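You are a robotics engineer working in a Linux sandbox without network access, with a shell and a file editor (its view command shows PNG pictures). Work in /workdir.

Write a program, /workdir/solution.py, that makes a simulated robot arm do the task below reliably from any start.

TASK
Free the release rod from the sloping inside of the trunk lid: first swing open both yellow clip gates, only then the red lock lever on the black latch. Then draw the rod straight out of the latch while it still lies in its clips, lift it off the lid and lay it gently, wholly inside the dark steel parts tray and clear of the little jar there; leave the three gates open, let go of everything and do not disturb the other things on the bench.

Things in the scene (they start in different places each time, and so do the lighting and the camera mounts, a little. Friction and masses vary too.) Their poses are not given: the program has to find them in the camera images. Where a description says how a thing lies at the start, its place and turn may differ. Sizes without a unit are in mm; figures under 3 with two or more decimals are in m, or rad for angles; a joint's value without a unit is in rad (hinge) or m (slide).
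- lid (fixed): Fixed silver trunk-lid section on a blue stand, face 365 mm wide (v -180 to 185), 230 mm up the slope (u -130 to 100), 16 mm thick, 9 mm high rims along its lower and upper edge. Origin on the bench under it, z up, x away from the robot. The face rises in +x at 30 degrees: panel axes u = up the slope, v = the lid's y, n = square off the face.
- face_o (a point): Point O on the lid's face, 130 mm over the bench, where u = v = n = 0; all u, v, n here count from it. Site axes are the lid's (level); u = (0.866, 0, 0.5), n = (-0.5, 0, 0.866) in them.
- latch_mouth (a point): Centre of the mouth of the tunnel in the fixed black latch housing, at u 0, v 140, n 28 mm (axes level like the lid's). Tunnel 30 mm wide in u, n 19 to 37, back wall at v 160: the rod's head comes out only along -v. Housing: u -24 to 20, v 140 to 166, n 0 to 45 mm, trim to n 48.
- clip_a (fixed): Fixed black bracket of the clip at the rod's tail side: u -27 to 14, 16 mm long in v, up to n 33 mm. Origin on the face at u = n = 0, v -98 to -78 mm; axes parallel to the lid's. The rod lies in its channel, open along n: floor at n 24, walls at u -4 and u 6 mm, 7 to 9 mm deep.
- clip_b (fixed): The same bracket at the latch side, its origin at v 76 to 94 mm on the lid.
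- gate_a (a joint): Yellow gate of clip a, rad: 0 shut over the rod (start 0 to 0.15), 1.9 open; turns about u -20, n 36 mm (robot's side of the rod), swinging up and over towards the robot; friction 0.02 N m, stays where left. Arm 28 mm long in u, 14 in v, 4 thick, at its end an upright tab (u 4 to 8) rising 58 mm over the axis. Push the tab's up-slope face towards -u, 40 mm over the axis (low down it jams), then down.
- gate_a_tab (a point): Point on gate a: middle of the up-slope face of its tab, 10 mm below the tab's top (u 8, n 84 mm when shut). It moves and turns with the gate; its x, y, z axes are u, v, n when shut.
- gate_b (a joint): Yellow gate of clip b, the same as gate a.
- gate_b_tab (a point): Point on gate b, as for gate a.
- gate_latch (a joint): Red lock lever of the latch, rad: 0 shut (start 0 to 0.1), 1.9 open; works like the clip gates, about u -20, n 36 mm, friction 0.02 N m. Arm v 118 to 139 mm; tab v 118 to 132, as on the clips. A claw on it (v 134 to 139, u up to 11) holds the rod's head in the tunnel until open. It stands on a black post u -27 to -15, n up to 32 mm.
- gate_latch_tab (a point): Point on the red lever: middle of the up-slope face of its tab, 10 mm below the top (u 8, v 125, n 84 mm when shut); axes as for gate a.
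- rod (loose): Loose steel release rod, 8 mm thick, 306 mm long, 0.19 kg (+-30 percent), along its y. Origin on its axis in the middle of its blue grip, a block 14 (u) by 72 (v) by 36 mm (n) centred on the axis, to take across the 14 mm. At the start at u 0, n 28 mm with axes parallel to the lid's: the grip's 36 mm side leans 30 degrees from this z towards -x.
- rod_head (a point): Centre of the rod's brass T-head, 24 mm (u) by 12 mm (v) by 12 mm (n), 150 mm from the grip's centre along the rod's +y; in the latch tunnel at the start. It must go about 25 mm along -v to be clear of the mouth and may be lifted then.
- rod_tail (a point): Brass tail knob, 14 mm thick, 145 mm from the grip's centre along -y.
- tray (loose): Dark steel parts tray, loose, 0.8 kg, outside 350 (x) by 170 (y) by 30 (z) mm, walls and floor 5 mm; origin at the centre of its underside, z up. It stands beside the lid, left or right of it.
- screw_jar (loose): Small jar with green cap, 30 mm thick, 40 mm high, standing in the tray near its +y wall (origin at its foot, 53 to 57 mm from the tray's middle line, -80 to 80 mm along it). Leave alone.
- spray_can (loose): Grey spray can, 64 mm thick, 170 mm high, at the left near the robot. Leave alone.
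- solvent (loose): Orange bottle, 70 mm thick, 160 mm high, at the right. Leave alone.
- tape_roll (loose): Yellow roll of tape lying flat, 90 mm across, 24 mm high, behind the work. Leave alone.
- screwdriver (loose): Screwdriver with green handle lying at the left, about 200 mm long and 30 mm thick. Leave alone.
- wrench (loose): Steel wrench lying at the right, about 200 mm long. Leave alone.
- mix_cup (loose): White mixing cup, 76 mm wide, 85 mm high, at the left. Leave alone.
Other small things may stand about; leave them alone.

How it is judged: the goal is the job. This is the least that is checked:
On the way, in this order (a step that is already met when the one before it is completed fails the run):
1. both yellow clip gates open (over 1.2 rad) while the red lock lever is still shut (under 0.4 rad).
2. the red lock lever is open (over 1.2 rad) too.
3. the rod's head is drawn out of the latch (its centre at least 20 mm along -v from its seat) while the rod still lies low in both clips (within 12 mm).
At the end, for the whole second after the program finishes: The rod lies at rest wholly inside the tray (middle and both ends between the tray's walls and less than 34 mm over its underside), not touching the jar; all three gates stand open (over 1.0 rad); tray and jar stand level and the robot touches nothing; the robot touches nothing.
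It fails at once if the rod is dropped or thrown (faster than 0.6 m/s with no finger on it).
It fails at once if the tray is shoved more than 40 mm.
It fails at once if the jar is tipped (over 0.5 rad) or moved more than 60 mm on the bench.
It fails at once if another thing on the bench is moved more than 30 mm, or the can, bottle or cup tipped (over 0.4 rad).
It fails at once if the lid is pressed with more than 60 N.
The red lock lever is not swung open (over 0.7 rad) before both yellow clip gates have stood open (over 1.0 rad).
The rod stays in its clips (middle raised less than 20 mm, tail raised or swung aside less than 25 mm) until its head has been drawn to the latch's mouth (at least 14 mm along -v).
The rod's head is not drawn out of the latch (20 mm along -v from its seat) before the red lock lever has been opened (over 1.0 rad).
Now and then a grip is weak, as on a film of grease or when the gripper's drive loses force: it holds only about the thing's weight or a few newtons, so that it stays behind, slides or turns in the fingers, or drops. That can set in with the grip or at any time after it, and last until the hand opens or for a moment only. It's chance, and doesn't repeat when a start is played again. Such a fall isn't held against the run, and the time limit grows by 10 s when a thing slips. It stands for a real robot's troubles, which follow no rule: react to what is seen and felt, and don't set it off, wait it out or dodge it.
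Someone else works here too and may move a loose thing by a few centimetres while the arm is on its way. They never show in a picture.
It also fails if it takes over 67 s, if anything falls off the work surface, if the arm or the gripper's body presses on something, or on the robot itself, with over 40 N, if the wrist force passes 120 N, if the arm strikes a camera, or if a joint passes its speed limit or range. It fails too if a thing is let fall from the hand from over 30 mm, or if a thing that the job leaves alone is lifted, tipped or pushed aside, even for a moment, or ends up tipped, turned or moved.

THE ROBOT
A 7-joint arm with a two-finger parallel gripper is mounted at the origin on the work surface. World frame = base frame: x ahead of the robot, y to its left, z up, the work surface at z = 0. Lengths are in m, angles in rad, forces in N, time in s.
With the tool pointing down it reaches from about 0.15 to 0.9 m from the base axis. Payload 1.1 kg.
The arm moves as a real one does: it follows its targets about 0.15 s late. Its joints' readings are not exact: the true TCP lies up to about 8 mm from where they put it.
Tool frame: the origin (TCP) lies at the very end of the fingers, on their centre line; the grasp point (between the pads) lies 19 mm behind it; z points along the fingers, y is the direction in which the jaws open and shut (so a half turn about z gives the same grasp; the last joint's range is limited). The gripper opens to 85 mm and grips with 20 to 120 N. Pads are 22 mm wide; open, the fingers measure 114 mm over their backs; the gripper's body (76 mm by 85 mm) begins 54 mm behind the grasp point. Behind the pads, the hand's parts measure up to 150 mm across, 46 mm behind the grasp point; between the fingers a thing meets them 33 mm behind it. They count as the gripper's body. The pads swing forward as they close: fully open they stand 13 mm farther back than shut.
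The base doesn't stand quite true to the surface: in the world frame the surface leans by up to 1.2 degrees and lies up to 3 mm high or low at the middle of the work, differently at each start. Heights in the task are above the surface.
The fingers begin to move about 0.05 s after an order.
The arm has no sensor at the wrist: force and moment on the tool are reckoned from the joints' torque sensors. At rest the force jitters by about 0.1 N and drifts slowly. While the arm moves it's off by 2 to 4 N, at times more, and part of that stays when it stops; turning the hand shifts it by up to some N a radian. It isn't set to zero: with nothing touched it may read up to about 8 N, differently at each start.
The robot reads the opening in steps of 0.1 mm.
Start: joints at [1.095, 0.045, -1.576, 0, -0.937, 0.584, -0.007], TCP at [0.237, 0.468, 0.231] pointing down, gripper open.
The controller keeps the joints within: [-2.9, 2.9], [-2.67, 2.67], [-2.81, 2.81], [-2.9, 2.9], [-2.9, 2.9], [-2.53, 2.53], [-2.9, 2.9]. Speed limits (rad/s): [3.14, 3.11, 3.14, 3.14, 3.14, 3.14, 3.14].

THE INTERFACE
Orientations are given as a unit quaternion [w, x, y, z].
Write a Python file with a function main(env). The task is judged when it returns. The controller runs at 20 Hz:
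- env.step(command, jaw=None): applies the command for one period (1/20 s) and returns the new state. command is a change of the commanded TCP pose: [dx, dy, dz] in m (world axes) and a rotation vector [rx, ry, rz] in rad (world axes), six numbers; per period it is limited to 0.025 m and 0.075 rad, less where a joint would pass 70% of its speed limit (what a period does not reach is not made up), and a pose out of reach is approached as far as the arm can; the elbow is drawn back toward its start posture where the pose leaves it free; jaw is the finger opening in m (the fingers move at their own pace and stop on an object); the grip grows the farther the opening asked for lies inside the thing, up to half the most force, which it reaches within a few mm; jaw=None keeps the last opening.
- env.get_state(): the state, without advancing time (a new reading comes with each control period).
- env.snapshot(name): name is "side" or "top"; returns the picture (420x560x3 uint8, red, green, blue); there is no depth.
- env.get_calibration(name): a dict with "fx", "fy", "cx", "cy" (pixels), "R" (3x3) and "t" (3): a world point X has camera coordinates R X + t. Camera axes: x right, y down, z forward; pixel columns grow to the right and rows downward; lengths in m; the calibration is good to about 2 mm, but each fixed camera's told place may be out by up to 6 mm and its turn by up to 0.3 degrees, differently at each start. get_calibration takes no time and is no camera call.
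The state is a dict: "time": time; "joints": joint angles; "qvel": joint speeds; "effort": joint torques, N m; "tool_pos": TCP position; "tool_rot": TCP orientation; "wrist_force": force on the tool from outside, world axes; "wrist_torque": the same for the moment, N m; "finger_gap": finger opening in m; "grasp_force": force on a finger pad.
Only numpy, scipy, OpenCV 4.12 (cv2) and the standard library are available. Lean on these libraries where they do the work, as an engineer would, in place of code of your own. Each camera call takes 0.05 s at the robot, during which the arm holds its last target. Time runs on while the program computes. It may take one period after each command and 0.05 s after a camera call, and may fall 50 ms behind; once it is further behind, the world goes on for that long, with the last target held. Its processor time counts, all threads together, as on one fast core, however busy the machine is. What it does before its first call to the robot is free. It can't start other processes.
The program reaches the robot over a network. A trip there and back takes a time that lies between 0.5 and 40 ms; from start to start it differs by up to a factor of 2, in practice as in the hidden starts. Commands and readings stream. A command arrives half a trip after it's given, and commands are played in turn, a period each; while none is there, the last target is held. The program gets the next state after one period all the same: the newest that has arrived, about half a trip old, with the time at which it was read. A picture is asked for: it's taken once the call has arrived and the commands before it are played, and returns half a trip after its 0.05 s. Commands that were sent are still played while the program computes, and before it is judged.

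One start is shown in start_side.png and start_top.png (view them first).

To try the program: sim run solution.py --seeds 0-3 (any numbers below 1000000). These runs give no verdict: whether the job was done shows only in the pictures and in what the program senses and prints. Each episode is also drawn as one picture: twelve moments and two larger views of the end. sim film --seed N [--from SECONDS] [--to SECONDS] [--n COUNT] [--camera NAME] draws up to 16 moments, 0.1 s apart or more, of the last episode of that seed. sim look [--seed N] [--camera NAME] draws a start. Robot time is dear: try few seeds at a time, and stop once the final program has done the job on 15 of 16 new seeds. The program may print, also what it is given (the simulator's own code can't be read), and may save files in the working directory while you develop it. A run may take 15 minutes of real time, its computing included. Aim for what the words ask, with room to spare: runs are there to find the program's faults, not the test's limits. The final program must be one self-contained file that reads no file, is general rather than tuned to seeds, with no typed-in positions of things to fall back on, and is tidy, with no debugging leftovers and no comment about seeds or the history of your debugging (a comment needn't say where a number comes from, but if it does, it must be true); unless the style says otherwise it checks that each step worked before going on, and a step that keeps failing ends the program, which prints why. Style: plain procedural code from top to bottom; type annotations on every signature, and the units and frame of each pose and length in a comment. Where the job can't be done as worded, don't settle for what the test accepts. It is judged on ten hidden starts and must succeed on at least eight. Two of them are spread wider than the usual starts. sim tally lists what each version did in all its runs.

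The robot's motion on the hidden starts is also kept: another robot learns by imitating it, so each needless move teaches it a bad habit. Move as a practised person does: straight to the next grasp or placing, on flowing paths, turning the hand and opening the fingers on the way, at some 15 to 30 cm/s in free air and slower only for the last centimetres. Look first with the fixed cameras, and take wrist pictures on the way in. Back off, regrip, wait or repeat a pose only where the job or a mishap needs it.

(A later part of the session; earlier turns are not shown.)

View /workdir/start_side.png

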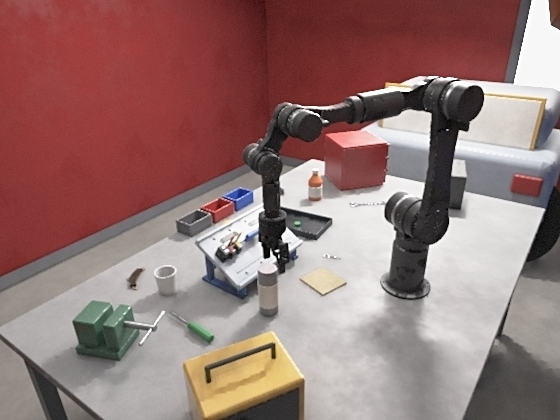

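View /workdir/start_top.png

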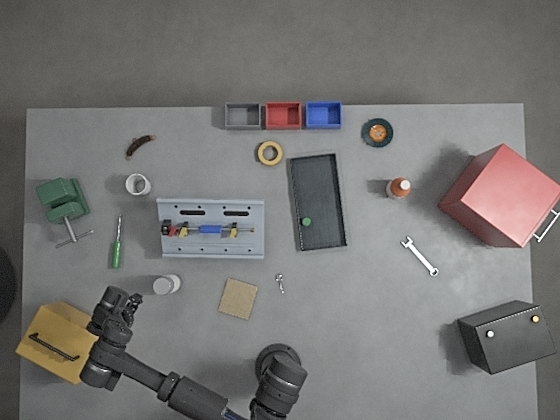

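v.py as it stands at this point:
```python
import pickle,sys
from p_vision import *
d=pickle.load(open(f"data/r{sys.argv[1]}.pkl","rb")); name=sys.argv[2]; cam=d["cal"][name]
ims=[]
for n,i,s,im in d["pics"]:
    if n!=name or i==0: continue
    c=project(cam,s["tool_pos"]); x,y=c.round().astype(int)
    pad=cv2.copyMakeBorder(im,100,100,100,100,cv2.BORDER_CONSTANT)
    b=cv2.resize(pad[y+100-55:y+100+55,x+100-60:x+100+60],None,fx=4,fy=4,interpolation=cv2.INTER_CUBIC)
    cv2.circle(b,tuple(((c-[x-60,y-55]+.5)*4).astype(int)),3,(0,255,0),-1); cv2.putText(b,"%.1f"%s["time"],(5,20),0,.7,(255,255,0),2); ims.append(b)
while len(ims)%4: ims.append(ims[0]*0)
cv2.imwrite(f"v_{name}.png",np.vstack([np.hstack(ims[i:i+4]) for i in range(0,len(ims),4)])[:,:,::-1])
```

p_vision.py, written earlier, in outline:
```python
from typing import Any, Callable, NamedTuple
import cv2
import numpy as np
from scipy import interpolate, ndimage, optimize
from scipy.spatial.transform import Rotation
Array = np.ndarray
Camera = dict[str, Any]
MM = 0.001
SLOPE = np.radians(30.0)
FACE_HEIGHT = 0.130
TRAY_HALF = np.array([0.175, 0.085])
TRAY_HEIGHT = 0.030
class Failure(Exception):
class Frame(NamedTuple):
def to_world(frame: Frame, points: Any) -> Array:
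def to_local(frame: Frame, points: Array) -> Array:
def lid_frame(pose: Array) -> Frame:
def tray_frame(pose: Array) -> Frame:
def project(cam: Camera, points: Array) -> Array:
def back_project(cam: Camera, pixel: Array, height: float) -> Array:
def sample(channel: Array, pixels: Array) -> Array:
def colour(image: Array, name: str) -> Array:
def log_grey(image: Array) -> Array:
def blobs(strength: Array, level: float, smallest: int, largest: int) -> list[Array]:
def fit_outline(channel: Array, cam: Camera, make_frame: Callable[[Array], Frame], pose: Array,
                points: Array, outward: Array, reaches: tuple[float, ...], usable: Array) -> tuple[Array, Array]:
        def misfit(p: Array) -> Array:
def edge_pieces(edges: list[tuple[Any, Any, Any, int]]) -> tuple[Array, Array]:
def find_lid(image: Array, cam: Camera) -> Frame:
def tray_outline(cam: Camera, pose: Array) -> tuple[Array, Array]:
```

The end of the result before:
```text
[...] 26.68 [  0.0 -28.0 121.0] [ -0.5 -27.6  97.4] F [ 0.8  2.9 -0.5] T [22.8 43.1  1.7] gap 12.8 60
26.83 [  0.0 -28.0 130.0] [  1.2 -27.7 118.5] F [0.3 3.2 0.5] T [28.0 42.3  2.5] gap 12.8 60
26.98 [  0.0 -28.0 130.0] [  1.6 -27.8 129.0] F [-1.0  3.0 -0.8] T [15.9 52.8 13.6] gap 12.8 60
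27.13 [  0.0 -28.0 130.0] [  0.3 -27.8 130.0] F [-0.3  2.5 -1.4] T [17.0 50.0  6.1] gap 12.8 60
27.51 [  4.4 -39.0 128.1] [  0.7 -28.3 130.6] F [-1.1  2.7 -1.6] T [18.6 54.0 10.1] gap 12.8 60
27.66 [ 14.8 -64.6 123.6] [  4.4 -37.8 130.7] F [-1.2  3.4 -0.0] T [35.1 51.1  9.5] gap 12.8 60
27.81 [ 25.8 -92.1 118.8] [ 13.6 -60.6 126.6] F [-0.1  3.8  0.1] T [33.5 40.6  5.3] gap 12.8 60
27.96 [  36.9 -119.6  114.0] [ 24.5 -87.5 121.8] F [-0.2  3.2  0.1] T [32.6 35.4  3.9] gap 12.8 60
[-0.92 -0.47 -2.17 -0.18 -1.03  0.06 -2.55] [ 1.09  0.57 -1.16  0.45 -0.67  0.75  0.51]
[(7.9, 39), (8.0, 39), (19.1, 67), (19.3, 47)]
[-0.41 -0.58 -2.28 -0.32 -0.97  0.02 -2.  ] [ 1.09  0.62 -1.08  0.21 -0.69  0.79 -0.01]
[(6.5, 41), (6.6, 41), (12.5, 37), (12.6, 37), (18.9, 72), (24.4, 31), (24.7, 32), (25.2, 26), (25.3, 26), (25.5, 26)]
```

```bash
cd /workdir; python3 - <<'E'
import pickle,numpy as np
from scipy.spatial.transform import Rotation as R
np.set_printoptions(suppress=True,linewidth=200,precision=2,floatmode="fixed")
for k in ("71734","39755"):
    d=pickle.load(open(f"data/r{k}.pkl","rb")); print(d["notes"])
    for n,i,s,im in d["pics"]:
        if n=="top":
            m=R.from_quat(s["tool_rot"][[1,2,3,0]]).as_matrix(); p=s["tool_pos"]
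            print("%5.1f"%s["time"],p,"az %.2f yawx %.2f"%(np.arctan2(p[1],p[0]),np.arctan2(m[1,0],m[0,0])),s["joints"])
E
python3 v.py 39755 top
```

View /workdir/v_top.png

```text
{'lid': array([ 0.55, -0.28, -0.15])}
  0.1 [0.24 0.47 0.23] az 1.10 yawx 1.10 [ 1.09  0.05 -1.58  0.00 -0.94  0.58 -0.01]
  4.2 [ 0.56 -0.20  0.22] az -0.34 yawx 1.42 [-0.45 -0.18 -1.92  0.19 -0.74  0.16 -1.95]
  7.7 [ 0.49 -0.18  0.15] az -0.36 yawx 1.42 [-0.52 -0.28 -2.15  0.25 -0.73  0.08 -2.07]
 10.2 [ 0.53 -0.37  0.22] az -0.60 yawx 1.42 [-0.81  0.00 -1.77  0.38 -0.71  0.27 -2.38]
 13.0 [ 0.46 -0.36  0.16] az -0.66 yawx 1.42 [-0.92 -0.07 -1.96  0.45 -0.72  0.19 -2.55]
 15.6 [ 0.56 -0.16  0.22] az -0.27 yawx 1.42 [-0.35 -0.20 -1.94  0.13 -0.75  0.14 -1.83]
 18.8 [ 0.49 -0.15  0.15] az -0.29 yawx 1.42 [-0.40 -0.31 -2.16  0.17 -0.74  0.06 -1.90]
 20.9 [ 0.51 -0.27  0.20] az -0.49 yawx 1.42 [-0.68 -0.16 -1.96  0.33 -0.72  0.19 -2.25]
 22.5 [ 0.54 -0.28  0.15] az -0.48 yawx 1.42 [-0.65 -0.05 -1.96  0.35 -0.67  0.13 -2.26]
 24.1 [ 0.54 -0.28  0.15] az -0.48 yawx 1.42 [-0.65 -0.05 -1.96  0.35 -0.67  0.12 -2.26]
 25.5 [ 0.54 -0.30  0.15] az -0.52 yawx 1.42 [-0.70 -0.02 -1.93  0.38 -0.67  0.14 -2.33]
 27.4 [ 0.48 -0.30  0.24] az -0.55 yawx 1.42 [-0.78 -0.22 -1.91  0.35 -0.80  0.25 -2.32]
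 31.8 [0.66 0.14 0.07] az 0.20 yawx -0.31 [ 0.20  0.51 -1.36 -0.00 -0.73  0.54  0.51]
 34.3 [0.66 0.14 0.02] az 0.20 yawx -0.31 [ 0.20  0.56 -1.39 -0.00 -0.70  0.49  0.51]
 36.2 [0.66 0.14 0.12] az 0.20 yawx -0.31 [ 0.20  0.46 -1.32 -0.00 -0.77  0.59  0.51]
{'lid': array([0.51, 0.08, 0.13])}
  0.1 [0.24 0.47 0.23] az 1.10 yawx 1.10 [ 1.09  0.05 -1.58  0.00 -0.94  0.58 -0.01]
  2.9 [0.50 0.17 0.22] az 0.32 yawx 1.71 [ 0.43 -0.35 -2.05 -0.18 -0.81  0.12 -1.20]
  6.4 [0.43 0.16 0.15] az 0.35 yawx 1.70 [ 0.50 -0.46 -2.28 -0.24 -0.80  0.06 -1.08]
  8.8 [ 0.52 -0.01  0.22] az -0.01 yawx 1.71 [-0.12 -0.37 -2.07  0.16 -0.80  0.14 -1.89]
 12.4 [ 0.46 -0.01  0.15] az -0.03 yawx 1.71 [-0.19 -0.49 -2.28  0.21 -0.81  0.06 -2.00]
 15.1 [0.49 0.20 0.22] az 0.39 yawx 1.70 [ 0.54 -0.32 -2.04 -0.25 -0.78  0.16 -1.07]
 18.6 [0.43 0.20 0.15] az 0.43 yawx 1.70 [ 0.64 -0.42 -2.25 -0.32 -0.79  0.09 -0.91]
 20.8 [0.48 0.08 0.20] az 0.16 yawx 1.71 [ 0.16 -0.46 -2.17 -0.02 -0.83  0.08 -1.53]
 22.4 [0.50 0.08 0.15] az 0.16 yawx 1.70 [ 0.16 -0.34 -2.19 -0.02 -0.74  0.03 -1.54]
 24.0 [0.51 0.08 0.16] az 0.16 yawx 1.70 [ 0.16 -0.34 -2.19 -0.02 -0.72  0.02 -1.54]
 25.4 [0.52 0.05 0.16] az 0.10 yawx 1.70 [ 0.07 -0.34 -2.19  0.05 -0.72  0.03 -1.67]
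 27.2 [0.45 0.04 0.24] az 0.10 yawx 1.70 [ 0.05 -0.58 -2.14  0.05 -0.89  0.17 -1.67]
 31.1 [ 0.65 -0.28  0.07] az -0.41 yawx 0.10 [-0.41  0.57 -1.27  0.00 -0.71  0.58 -0.52]
 33.0 [ 0.65 -0.28  0.03] az -0.41 yawx 0.10 [-0.41  0.62 -1.30  0.00 -0.69  0.54 -0.52]
 34.9 [ 0.65 -0.28  0.12] az -0.41 yawx 0.10 [-0.41  0.53 -1.23  0.00 -0.75  0.63 -0.52]
```

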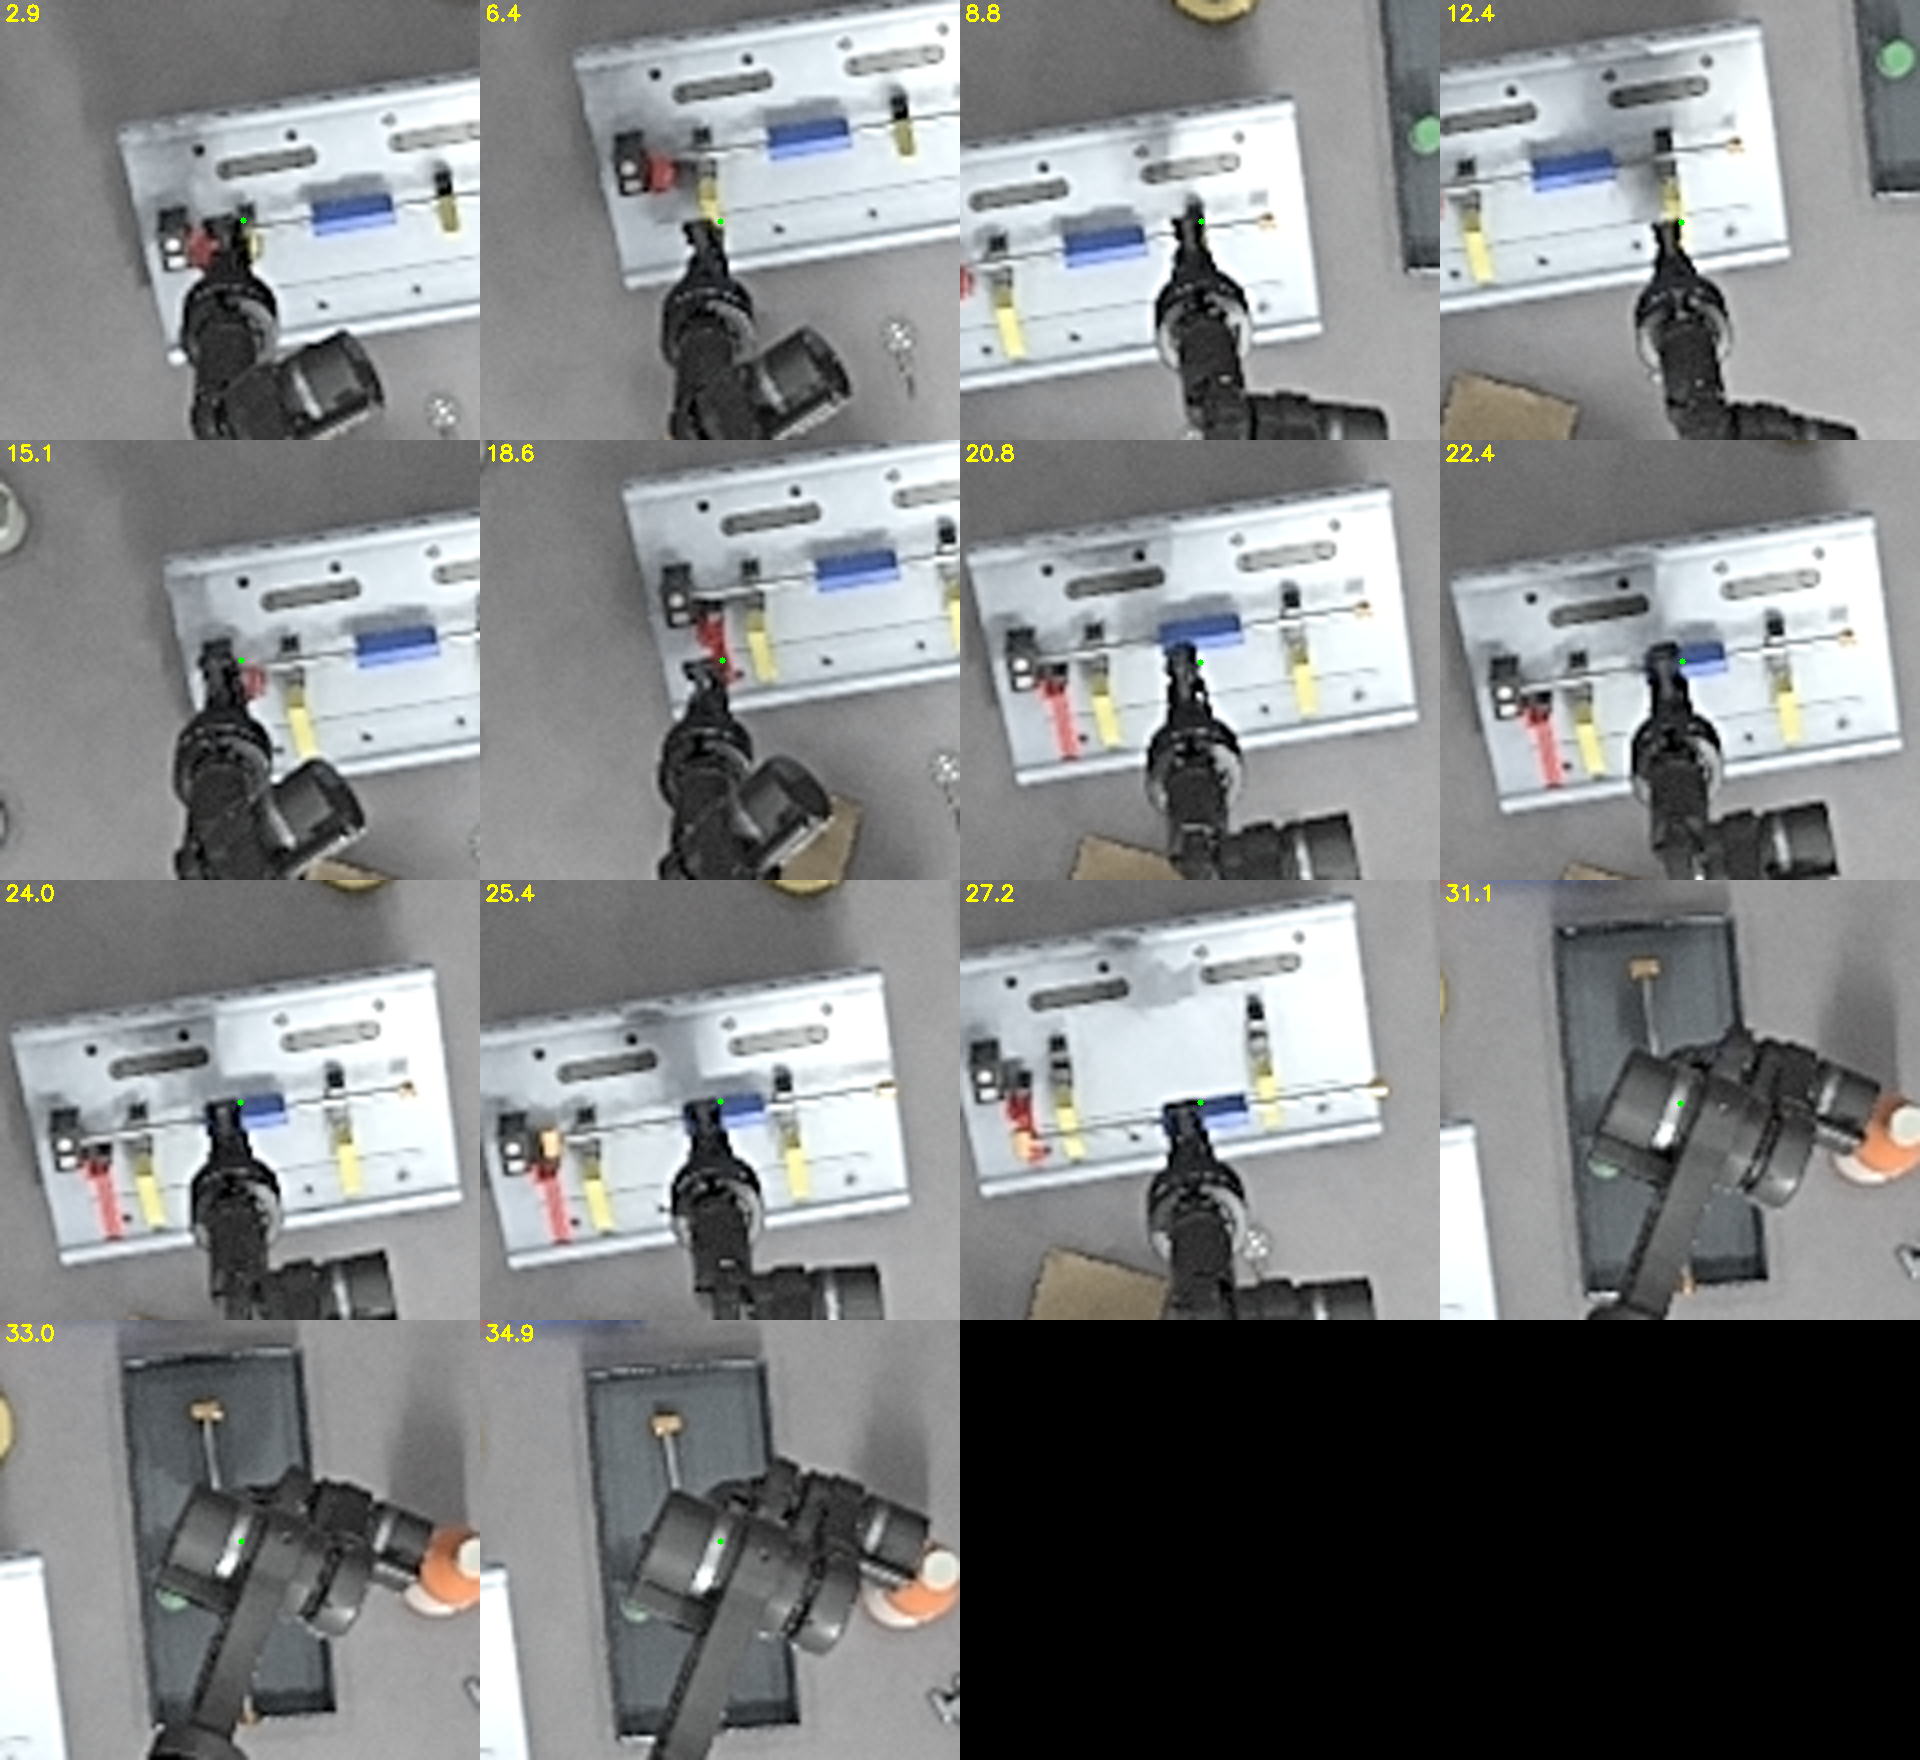

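```bash
cd /workdir; cat > p_hand.py <<'E'
from p_vision import *
def hand_parts() -> list[Array]:
    ring = np.array([[np.cos(a), np.sin(a)] for a in np.linspace(0, 2 * np.pi, 16, endpoint=False)])
    def pin(half: float, y: float, z: float, radius: float) -> list[list[float]]:
        return [[x, y + radius * c, z + radius * s] for x in (-half, half) for c, s in ring]
    def disc(z: float, rx: float, ry: float) -> list[list[float]]:
        return [[rx * c, ry * s, z] for c, s in ring]
    parts = [disc(-122, 37.5, 37.5) + disc(-170, 37.5, 37.5), disc(-78, 19, 30) + disc(-122, 30, 42)]
    for side in (-1, 1):
        parts.append(pin(12, side * 55.3, -88.5, 6) + pin(12, side * 30.6, -108.5, 7))
        parts.append(pin(8, side * 55.3, -88.5, 6) + pin(8, side * 27, -42, 6))
        parts.append(pin(11, side * 4, -4, 4) + pin(11, side * 8, -40, 7))
        parts.append(pin(17, side * 13, -102, 6) + pin(17, side * 9, -48, 6))
    return [np.array(p) * MM for p in parts]
ZOOM=4
def find_hand(image,cam,tool,dbg=None):
    half,reach=28,8
    centre=np.round(project(cam,to_world(tool,[0,0,-0.08]))).astype(int)
    size=2*half*ZOOM
    def to_patch(p): return (project(cam,to_world(tool,p))-centre)*ZOOM+(size-1)/2
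    mask=np.zeros((size,size),np.uint8)
    for part in hand_parts():
        cv2.fillConvexPoly(mask,cv2.convexHull(np.round(to_patch(part)*16).astype(np.int32)),255,cv2.LINE_8,4)
    model=cv2.GaussianBlur(mask.astype(np.float32)/255,(0,0),2)
    back=to_patch(np.array([0,0,-0.170])); ahead=to_patch(np.zeros(3))-back
    front=(np.stack(np.meshgrid(np.arange(size),np.arange(size)),-1)-back)@ahead>0
    w=2*(half+reach)
    patch=cv2.resize(cv2.getRectSubPix(log_grey(image),(w,w),tuple(centre.astype(float))),None,fx=ZOOM,fy=ZOOM,interpolation=cv2.INTER_CUBIC)
    score=0;norm=0
    for dx,dy in((1,0),(0,1)):
        k=(-cv2.Sobel(model,cv2.CV_32F,dx,dy)*front).astype(np.float32)
        score=score+cv2.matchTemplate(np.tanh(cv2.Sobel(patch,cv2.CV_32F,dx,dy)/1.0),k,cv2.TM_CCORR); norm+=np.abs(k).sum()
    _,best,_,loc=cv2.minMaxLoc(score/norm)
    shift=np.array(loc)/ZOOM-reach
    ref=to_world(tool,[0,0,-0.09])
    off=back_project(cam,project(cam,ref)+shift,ref[2])-ref
    if dbg is not None:
        v=cv2.resize(cv2.getRectSubPix(image,(w,w),tuple(centre.astype(float))),None,fx=ZOOM*2,fy=ZOOM*2,interpolation=cv2.INTER_CUBIC)
        for c in cv2.findContours(mask,cv2.RETR_LIST,cv2.CHAIN_APPROX_NONE)[0]:
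            for p in c[::2,0]: v[(p[1]+loc[1])*2+1,(p[0]+loc[0])*2+1]=(0,255,0)
        dbg.append(v[60:-60,100:-100])
    return off,best
if __name__=="__main__":
    import pickle,time
    ims=[]
    for k in ("71734","39755"):
        d=pickle.load(open(f"data/r{k}.pkl","rb")); cam=d["cal"]["top"]; lid=lid_frame(d["notes"]["lid"])
        tops=[p for p in d["pics"] if p[0]=="top"]
        for j in (1,2,3,4,5,6,9,11):
            n,i,s,im=tops[j]
            tool=Frame(s["tool_pos"],Rotation.from_quat(s["tool_rot"][[1,2,3,0]]).as_matrix())
            t=time.time(); off,b=find_hand(im,cam,tool,ims if j in(1,3,4,5,11) else None); print(k,j,(off@lid.axes*1e3).round(1),round(b,2),round(time.time()-t,3))
    cv2.imwrite("v.png",np.vstack([np.hstack(ims[:5]),np.hstack(ims[5:])])[:,:,::-1])
E
python3 p_hand.py
```

View /workdir/v.png

```text
71734 1 [-5.2  3.9  3. ] 0.39 0.02
71734 2 [-6.1  3.9  3.5] 0.38 0.009
71734 3 [-6.4  2.2  3.7] 0.38 0.01
71734 4 [-6.1  3.9  3.5] 0.37 0.011
71734 5 [-3.8  3.3  2.2] 0.34 0.011
71734 6 [-6.8  3.8  3.9] 0.43 0.01
71734 9 [-6.2  3.9  3.6] 0.35 0.01
71734 11 [-6.3  2.9  3.7] 0.41 0.01
39755 1 [-12.4  10.    7.1] 0.49 0.012
39755 2 [-10.1  10.    5.8] 0.46 0.009
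39755 3 [-12.9  11.8   7.4] 0.59 0.01
39755 4 [-11.1  13.6   6.4] 0.55 0.009
39755 5 [-13.2   9.4   7.6] 0.38 0.009
39755 6 [-14.4   9.9   8.3] 0.39 0.008
39755 9 [-14.2  11.6   8.2] 0.61 0.008
39755 11 [-9.2 11.7  5.3] 0.52 0.008
```

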